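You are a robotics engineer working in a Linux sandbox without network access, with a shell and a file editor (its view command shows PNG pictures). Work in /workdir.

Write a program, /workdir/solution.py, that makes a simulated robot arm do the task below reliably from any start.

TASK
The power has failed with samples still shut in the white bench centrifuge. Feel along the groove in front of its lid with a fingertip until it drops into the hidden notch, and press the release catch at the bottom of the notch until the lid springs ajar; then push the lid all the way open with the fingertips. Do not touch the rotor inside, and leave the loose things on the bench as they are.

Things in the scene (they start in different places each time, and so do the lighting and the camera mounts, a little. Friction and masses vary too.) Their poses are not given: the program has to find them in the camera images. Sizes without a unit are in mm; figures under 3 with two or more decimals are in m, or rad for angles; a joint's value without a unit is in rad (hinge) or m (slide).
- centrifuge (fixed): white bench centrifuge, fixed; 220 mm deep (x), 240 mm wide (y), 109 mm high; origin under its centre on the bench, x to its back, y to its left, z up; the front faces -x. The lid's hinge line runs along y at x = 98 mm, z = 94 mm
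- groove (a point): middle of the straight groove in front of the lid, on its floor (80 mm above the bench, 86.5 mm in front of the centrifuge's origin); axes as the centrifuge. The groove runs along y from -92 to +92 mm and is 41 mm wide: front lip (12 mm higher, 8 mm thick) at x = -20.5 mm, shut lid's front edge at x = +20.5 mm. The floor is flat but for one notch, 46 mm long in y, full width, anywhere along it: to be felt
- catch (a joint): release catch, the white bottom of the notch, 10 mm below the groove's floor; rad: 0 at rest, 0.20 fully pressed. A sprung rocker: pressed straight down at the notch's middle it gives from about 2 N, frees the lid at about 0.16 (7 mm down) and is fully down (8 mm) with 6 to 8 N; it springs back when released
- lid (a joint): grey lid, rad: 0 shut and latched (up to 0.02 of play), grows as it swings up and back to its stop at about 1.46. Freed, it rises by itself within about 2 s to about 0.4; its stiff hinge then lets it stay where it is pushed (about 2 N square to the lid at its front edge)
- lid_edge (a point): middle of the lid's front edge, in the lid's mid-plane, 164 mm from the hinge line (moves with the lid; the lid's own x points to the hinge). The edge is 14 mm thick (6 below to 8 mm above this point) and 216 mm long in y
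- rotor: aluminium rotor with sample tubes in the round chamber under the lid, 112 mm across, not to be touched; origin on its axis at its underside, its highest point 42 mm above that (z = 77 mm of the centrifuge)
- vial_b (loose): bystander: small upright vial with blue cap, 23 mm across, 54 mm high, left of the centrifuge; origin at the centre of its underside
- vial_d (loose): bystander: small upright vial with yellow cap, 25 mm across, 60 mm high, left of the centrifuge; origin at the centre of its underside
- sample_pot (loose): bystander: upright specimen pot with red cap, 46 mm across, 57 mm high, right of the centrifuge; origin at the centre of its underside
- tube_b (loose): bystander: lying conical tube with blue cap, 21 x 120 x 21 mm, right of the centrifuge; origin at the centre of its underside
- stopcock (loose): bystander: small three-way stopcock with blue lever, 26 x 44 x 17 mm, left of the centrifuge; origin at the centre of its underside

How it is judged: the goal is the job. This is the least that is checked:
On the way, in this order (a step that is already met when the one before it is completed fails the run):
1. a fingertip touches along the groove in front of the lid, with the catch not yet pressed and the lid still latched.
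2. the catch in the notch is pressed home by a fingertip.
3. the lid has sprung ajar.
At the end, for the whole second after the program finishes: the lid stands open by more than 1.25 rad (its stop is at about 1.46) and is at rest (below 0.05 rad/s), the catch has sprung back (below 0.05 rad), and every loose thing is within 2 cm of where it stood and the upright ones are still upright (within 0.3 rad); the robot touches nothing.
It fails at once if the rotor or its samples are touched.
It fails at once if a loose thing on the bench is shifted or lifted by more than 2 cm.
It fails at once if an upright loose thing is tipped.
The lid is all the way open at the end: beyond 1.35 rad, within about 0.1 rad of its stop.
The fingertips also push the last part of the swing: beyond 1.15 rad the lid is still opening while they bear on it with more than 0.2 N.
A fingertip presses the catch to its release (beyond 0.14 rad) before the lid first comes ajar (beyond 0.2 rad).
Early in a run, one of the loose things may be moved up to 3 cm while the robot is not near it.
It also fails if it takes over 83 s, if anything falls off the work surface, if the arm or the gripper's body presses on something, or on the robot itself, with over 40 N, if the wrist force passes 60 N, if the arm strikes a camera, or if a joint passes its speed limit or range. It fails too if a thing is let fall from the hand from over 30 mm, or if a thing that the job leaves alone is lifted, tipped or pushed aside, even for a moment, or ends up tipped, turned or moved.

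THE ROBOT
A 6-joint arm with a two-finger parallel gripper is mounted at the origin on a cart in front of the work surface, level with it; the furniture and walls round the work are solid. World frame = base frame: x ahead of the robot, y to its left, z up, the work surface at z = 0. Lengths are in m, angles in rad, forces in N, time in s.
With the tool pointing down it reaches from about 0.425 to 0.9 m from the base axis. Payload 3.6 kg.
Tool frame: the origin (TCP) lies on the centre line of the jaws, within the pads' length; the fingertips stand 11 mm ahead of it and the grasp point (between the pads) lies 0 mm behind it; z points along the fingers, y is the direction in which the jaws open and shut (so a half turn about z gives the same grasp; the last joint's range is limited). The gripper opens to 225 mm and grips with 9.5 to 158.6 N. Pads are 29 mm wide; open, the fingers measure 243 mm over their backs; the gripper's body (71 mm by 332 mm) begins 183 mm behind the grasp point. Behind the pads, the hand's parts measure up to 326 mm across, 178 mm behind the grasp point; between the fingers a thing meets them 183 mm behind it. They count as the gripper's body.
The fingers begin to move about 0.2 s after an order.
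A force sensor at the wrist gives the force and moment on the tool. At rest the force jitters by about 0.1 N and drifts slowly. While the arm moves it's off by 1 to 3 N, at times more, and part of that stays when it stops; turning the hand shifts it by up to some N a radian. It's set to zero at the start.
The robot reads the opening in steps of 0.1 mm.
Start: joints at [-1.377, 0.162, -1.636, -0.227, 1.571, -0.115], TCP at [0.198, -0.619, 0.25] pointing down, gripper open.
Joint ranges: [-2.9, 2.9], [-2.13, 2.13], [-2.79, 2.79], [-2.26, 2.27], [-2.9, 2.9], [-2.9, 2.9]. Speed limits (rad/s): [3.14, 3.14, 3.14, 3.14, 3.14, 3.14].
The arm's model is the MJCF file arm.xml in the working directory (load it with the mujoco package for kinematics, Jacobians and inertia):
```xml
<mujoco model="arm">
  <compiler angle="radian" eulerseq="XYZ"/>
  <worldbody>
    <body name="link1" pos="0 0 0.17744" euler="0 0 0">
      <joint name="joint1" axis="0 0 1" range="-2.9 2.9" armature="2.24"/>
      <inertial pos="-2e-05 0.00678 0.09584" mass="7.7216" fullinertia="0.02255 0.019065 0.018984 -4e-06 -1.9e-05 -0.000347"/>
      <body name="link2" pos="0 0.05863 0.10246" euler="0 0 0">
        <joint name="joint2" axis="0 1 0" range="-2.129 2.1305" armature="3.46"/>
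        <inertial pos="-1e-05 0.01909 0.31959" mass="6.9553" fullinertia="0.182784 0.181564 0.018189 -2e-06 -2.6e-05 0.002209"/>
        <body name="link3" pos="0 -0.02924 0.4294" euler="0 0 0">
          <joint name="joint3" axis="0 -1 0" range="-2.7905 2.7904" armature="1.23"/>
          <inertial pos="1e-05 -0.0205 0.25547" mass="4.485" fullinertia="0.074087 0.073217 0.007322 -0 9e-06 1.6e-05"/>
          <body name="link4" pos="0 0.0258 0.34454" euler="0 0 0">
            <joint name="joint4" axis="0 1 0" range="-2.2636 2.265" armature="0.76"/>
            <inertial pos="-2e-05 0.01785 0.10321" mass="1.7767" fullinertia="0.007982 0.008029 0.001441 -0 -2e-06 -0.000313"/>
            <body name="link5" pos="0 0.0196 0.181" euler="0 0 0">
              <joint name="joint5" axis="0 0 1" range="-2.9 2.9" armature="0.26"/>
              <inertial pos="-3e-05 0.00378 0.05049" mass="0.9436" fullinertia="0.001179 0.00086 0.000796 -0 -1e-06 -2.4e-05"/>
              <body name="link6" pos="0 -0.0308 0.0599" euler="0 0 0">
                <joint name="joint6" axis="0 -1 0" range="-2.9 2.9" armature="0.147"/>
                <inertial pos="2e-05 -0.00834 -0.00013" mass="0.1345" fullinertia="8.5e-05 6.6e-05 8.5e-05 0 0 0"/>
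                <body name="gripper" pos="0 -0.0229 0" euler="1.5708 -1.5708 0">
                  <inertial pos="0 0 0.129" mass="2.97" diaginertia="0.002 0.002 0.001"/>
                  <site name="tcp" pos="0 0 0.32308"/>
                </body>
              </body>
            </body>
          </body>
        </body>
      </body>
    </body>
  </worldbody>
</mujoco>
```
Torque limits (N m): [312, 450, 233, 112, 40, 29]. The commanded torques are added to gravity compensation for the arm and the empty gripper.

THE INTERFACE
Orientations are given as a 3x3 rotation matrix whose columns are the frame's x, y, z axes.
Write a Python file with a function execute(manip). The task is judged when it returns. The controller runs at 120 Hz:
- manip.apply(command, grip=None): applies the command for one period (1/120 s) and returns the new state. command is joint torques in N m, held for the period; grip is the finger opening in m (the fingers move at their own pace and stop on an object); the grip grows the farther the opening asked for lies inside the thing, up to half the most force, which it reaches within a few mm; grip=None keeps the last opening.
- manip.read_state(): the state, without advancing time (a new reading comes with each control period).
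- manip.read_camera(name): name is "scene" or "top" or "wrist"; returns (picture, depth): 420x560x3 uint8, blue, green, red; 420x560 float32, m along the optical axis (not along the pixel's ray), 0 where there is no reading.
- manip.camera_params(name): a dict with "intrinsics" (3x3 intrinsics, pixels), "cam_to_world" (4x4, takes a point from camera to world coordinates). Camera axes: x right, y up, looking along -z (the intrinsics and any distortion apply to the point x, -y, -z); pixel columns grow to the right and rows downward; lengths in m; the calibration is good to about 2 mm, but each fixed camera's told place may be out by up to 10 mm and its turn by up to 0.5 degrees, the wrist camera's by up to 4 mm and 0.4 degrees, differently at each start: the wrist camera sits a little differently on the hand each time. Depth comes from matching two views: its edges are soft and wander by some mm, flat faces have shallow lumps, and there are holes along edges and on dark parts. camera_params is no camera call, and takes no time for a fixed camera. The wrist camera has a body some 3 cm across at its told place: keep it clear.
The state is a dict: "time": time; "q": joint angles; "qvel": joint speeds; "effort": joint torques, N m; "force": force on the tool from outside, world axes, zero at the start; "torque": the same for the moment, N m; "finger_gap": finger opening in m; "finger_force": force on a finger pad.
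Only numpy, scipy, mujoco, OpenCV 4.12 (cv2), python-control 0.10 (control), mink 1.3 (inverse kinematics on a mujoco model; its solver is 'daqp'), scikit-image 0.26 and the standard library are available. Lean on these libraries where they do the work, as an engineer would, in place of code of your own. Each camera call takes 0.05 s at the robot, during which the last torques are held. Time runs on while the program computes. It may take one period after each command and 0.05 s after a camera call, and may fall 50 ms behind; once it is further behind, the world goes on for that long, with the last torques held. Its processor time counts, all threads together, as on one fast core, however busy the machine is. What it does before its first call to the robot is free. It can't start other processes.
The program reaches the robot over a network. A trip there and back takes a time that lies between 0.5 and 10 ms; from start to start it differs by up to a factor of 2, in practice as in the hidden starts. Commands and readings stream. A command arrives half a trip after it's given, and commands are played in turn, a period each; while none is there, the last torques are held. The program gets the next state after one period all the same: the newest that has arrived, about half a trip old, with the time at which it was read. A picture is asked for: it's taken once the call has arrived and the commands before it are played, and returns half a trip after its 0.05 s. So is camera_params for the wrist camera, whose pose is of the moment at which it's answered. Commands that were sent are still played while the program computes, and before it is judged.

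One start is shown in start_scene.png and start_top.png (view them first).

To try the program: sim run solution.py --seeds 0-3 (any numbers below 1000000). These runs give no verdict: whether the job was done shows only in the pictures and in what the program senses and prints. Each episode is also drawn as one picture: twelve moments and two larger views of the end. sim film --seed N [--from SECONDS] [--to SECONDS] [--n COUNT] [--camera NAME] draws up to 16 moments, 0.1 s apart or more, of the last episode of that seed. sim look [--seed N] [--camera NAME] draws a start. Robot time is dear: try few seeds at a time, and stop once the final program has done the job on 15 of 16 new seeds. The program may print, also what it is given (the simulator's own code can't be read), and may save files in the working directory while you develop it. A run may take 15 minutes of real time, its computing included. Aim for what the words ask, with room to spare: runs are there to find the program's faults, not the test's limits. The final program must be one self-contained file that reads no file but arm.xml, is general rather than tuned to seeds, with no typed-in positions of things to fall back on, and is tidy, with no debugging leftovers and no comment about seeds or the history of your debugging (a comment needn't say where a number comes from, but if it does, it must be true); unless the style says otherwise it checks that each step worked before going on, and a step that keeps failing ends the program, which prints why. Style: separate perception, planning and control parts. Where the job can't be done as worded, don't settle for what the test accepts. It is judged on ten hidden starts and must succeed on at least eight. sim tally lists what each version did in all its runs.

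View /workdir/start_scene.png

View /workdir/start_top.png

```bash
cd /workdir; ls -la; cat arm.xml; sim --help; nproc
```

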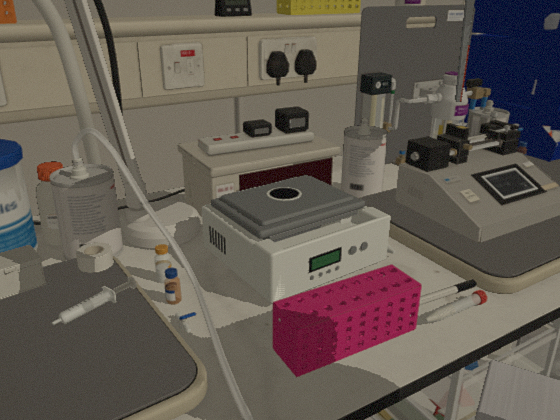

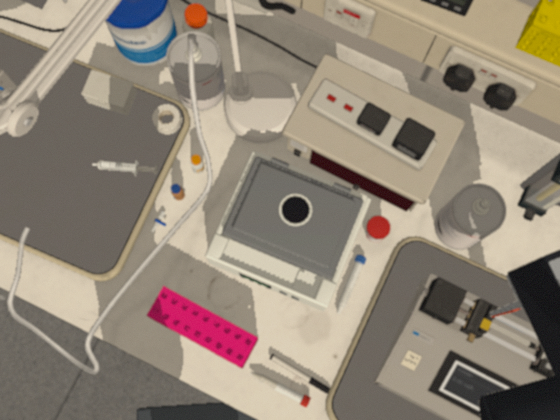

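```text
total 780
drwxr-xr-x  3 agent agent   4096 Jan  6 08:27 .
drwxr-xr-x 23 root  root    4096 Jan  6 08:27 ..
-rw-r--r--  1 agent agent   2094 Jan  1  1970 arm.xml
drwxr-xr-x  2 agent agent   4096 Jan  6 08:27 pics
-rw-r--r--  1 agent agent 415259 Jan  1  1970 start_scene.png
-rw-r--r--  1 agent agent 363581 Jan  1  1970 start_top.png
<mujoco model="arm">
  <compiler angle="radian" eulerseq="XYZ"/>
  <worldbody>
    <body name="link1" pos="0 0 0.17744" euler="0 0 0">
      <joint name="joint1" axis="0 0 1" range="-2.9 2.9" armature="2.24"/>
      <inertial pos="-2e-05 0.00678 0.09584" mass="7.7216" fullinertia="0.02255 0.019065 0.018984 -4e-06 -1.9e-05 -0.000347"/>
      <body name="link2" pos="0 0.05863 0.10246" euler="0 0 0">
        <joint name="joint2" axis="0 1 0" range="-2.129 2.1305" armature="3.46"/>
        <inertial pos="-1e-05 0.01909 0.31959" mass="6.9553" fullinertia="0.182784 0.181564 0.018189 -2e-06 -2.6e-05 0.002209"/>
        <body name="link3" pos="0 -0.02924 0.4294" euler="0 0 0">
          <joint name="joint3" axis="0 -1 0" range="-2.7905 2.7904" armature="1.23"/>
          <inertial pos="1e-05 -0.0205 0.25547" mass="4.485" fullinertia="0.074087 0.073217 0.007322 -0 9e-06 1.6e-05"/>
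          <body name="link4" pos="0 0.0258 0.34454" euler="0 0 0">
            <joint name="joint4" axis="0 1 0" range="-2.2636 2.265" armature="0.76"/>
            <inertial pos="-2e-05 0.01785 0.10321" mass="1.7767" fullinertia="0.007982 0.008029 0.001441 -0 -2e-06 -0.000313"/>
            <body name="link5" pos="0 0.0196 0.181" euler="0 0 0">
              <joint name="joint5" axis="0 0 1" range="-2.9 2.9" armature="0.26"/>
              <inertial pos="-3e-05 0.00378 0.05049" mass="0.9436" fullinertia="0.001179 0.00086 0.000796 -0 -1e-06 -2.4e-05"/>
              <body name="link6" pos="0 -0.0308 0.0599" euler="0 0 0">
                <joint name="joint6" axis="0 -1 0" range="-2.9 2.9" armature="0.147"/>
                <inertial pos="2e-05 -0.00834 -0.00013" mass="0.1345" fullinertia="8.5e-05 6.6e-05 8.5e-05 0 0 0"/>
                <body name="gripper" pos="0 -0.0229 0" euler="1.5708 -1.5708 0">
                  <inertial pos="0 0 0.129" mass="2.97" diaginertia="0.002 0.002 0.001"/>
                  <site name="tcp" pos="0 0 0.32308"/>
                </body>
              </body>
            </body>
          </body>
        </body>
      </body>
    </body>
  </worldbody>
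</mujoco>usage: sim [-h] {run,look,film,tally} ...

positional arguments:
  {run,look,film,tally}

options:
  -h, --help            show this help message and exit
4
```

```bash
cd /workdir; for c in run look film tally; do sim $c -h; done; ls pics; for s in 1 2 3; do sim look --seed $s; done; sim look --seed 1 --camera wrist; ls pics
```

```text
usage: sim run [-h] [--seeds SEEDS] [--film] program

positional arguments:
  program

options:
  -h, --help     show this help message and exit
  --seeds SEEDS
  --film
usage: sim look [-h] [--seed SEED] [--camera CAMERA]

options:
  -h, --help       show this help message and exit
  --seed SEED
  --camera CAMERA
usage: sim film [-h] [--seed SEED] [--from START] [--to STOP] [--n N]
                [--camera CAMERA]

options:
  -h, --help       show this help message and exit
  --seed SEED
  --from START
  --to STOP
  --n N
  --camera CAMERA
usage: sim tally [-h] [program]

positional arguments:
  program

options:
  -h, --help  show this help message and exit
picture: /workdir/pics/look_1.png
picture: /workdir/pics/look_2.png
picture: /workdir/pics/look_3.png
picture: /workdir/pics/look_4.png
look_1.png
look_2.png
look_3.png
look_4.png
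```

View /workdir/pics/look_1.png

View /workdir/pics/look_2.png

View /workdir/pics/look_3.png

View /workdir/pics/look_4.png

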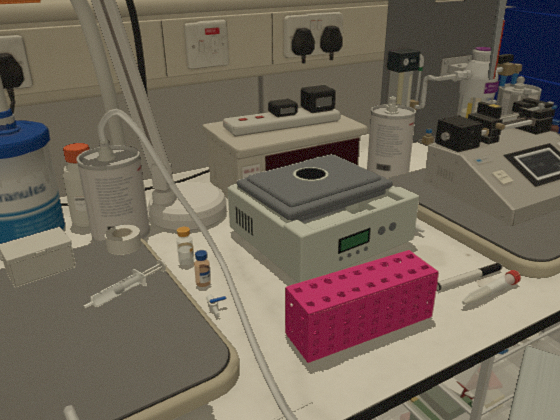

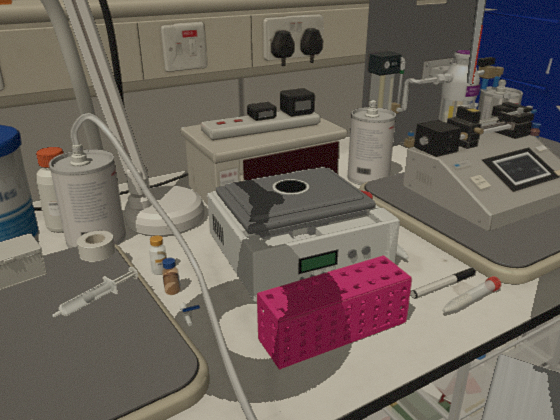

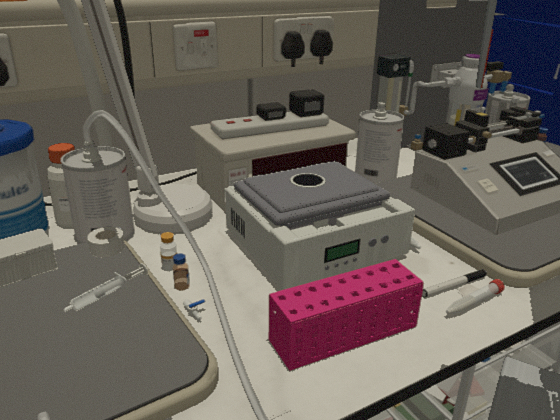

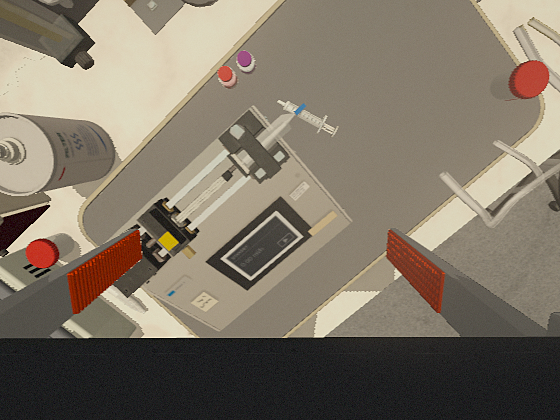

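```bash
cd /workdir; mkdir -p dev; cat > dev/grab.py <<'E'
import numpy as np, pickle, time
def execute(m):
    s=m.read_state(); print(s)
    d={}
    for c in ("scene","top","wrist"):
        d[c]=(m.read_camera(c),m.camera_params(c)); print(c,d[c][1])
    q0=s["q"].copy()
    for i in range(360):
        s=m.apply(np.array([600,900,400,150,50,30])*(q0-s["q"])-np.array([50,60,30,10,3,2])*s["qvel"],0.0)
        if i%30==0: print(s["time"],s["finger_gap"],s["finger_force"],s["force"].round(2),(s["q"]-q0).round(4))
    d["wrist2"]=(m.read_camera("wrist"),m.camera_params("wrist"))
    d["s"]=s
    pickle.dump(d,open("/workdir/dev/g_%d.pkl"%int(time.time()*10%1e6),"wb"))
E
sim run dev/grab.py --seeds 0; ls dev pics
```

```text
seed 0: ran (4.5 s)
  peaks (forces smoothed over 0.04 s; joint_speed as a share of its limit): {'wrist_N': 0.92, 'joint_speed': 0.0}
  printed:
    {'time': 0.0, 'q': array([-1.37730305,  0.16184233, -1.63633159, -0.22642234,  1.5707997 ,
           -0.11530774]), 'qvel': array([ 1.20886817e-03, -6.97396617e-04, -2.44251884e-03, -1.01091855e-03,
           -2.01059350e-03, -7.88804690e-05]), 'effort': array([ 4.72541868e-02, -5.09370345e+01,  4.08638307e+01, -1.11171716e+01,
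           -8.04954751e-03,  2.30707987e-02]), 'force': array([0., 0., 0.]), 'torque': array([-4.90049063e-05, -6.89514688e-04,  4.17094606e-04]), 'finger_force': 0.0, 'finger_gap': 0.224846}
    scene {'intrinsics': array([[518.63001283,   0.        , 287.27986799],
           [  0.        , 518.63001283, 205.59345456],
           [  0.        ,   0.        ,   1.        ]]), 'cam_to_world': array([[-0.89266653,  0.18086483, -0.41283699,  0.14532724],
           [-0.4501608 , -0.4032881 ,  0.79668938,  0.41566806],
           [-0.02239916,  0.89702097,  0.44142004,  0.4495577 ],
           [ 0.        ,  0.        ,  0.        ,  1.        ]])}
    top {'intrinsics': array([[717.55760404,   0.        , 270.93616696],
           [  0.        , 717.55760404, 218.9930906 ],
           [  0.        ,   0.        ,   1.        ]]), 'cam_to_world': array([[-7.43548799e-03,  9.79602670e-01, -2.00806678e-01,
             2.63209577e-01],
           [-9.99972129e-01, -7.14846020e-03,  2.15446046e-03,
            -2.16073997e-01],
           [ 6.75056674e-04,  2.00817100e-01,  9.79628520e-01,
             1.37254042e+00],
           [ 0.00000000e+00,  0.00000000e+00,  0.00000000e+00,
             1.00000000e+00]])}
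    wrist {'intrinsics': array([[333.1218539 ,   0.        , 278.91255749],
           [  0.        , 333.1218539 , 214.50164436],
           [  0.        ,   0.        ,   1.        ]]), 'cam_to_world': array([[-9.52776718e-01,  2.96248207e-01,  6.67347478e-02,
             2.14841549e-01],
           [-3.03670793e-01, -9.28933004e-01, -2.11819554e-01,
            -7.09538905e-01],
           [-7.59053270e-04, -2.22082133e-01,  9.75027666e-01,
             5.32353088e-01],
           [ 0.00000000e+00,  0.00000000e+00,  0.00000000e+00,
             1.00000000e+00]])}
    0.1583 0.224846 0.0 [-0.07  0.    0.26] [ 0. -0.  0. -0. -0.  0.]
    0.4083 0.221186 0.0 [-0.06 -0.13  0.06] [ 0.  0. -0. -0.  0.  0.]
    0.6583 0.1891 0.0 [ 0.03 -0.01 -0.15] [-0.  0. -0. -0. -0.  0.]
    0.9083 0.155306 0.0 [ 0.2  -0.09 -0.07] [ 0. -0.  0. -0. -0.  0.]
    1.1583 0.12163399999999999 0.0 [ 0.17 -0.12 -0.17] [ 0. -0. -0. -0.  0.  0.]
    1.4083 0.08784 0.0 [ 0.34  0.03 -0.1 ] [ 0. -0. -0. -0.  0.  0.]
    1.6583 0.054046 0.0 [ 0.3  -0.04 -0.05] [ 0.  0. -0. -0.  0.  0.]
    1.9083 0.020374 0.0 [ 0.26 -0.07 -0.12] [ 0. -0. -0. -0.  0.  0.]
    2.1583 0.000488 0.0 [-0.07  0.01 -0.17] [ 0. -0.  0. -0.  0.  0.]
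    2.4083 0.000488 0.0 [ 0.04 -0.08 -0.24] [ 0. -0. -0. -0. -0.  0.]
    2.6583 0.000488 0.0 [ 0.   -0.05 -0.14] [ 0.  0. -0. -0.  0.  0.]
    2.9083 0.000488 0.0 [ 0.01 -0.17 -0.15] [ 0. -0. -0. -0.  0.  0.]
seed 0 drawn, picture: /workdir/pics/film_1_0.png
1 run
dev:
g_241863.pkl
grab.py

pics:
film_1_0.png
look_1.png
look_2.png
look_3.png
look_4.png
```

```bash
cd /workdir; cat > dev/v.py <<'E'
import pickle,glob,numpy as np,cv2
import matplotlib; matplotlib.use("Agg"); import matplotlib.pyplot as plt
E
python dev/v.py; cat > dev/v.py <<'E'
import pickle,glob,numpy as np,cv2
def cloud(dep,p):
    K=p["intrinsics"];T=p["cam_to_world"]
    v,u=np.mgrid[:420,:560]
    P=np.stack([(u-K[0,2])/K[0,0]*dep,-(v-K[1,2])/K[1,1]*dep,-dep],-1)
    return P@T[:3,:3].T+T[:3,3]
def hm(P,ok,x0,x1,y0,y1,res,z0,z1):
    p=P[ok]; H=np.full((int((x1-x0)/res),int((y1-y0)/res)),-9.)
    i=((x1-p[:,0])/res).astype(int);j=((y1-p[:,1])/res).astype(int)
    k=(i>=0)&(i<H.shape[0])&(j>=0)&(j<H.shape[1])
    np.maximum.at(H,(i[k],j[k]),p[k,2])
    im=cv2.applyColorMap(np.clip((H-z0)/(z1-z0)*255,0,255).astype(np.uint8),cv2.COLORMAP_TURBO); im[H<-5]=0
    return im
if __name__=="__main__":
    d=pickle.load(open(glob.glob("dev/g_*.pkl")[0],"rb"))
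    ims=[]
    for c in ("scene","top","wrist2"):
        (im,dep),p=d[c]; P=cloud(dep,p)
        z=cv2.applyColorMap(np.clip(P[...,2]/(0.2 if c!="wrist2" else 0.5)*255,0,255).astype(np.uint8),cv2.COLORMAP_TURBO); z[dep==0]=0
        ims.append(np.vstack([im,z]))
    cv2.imwrite("dev/a.png",np.hstack(ims))
    o=[]
    for c in ("scene","top"):
        (im,dep),p=d[c]; P=cloud(dep,p)
        o.append(cv2.resize(hm(P,dep>0,0,1.1,-0.9,0.4,0.004,0,0.6),None,fx=2.5,fy=2.5,interpolation=0))
    cv2.imwrite("dev/b.png",np.hstack(o))
E
python dev/v.py
```

View /workdir/dev/a.png

View /workdir/dev/b.png

View /workdir/pics/film_1_0.png

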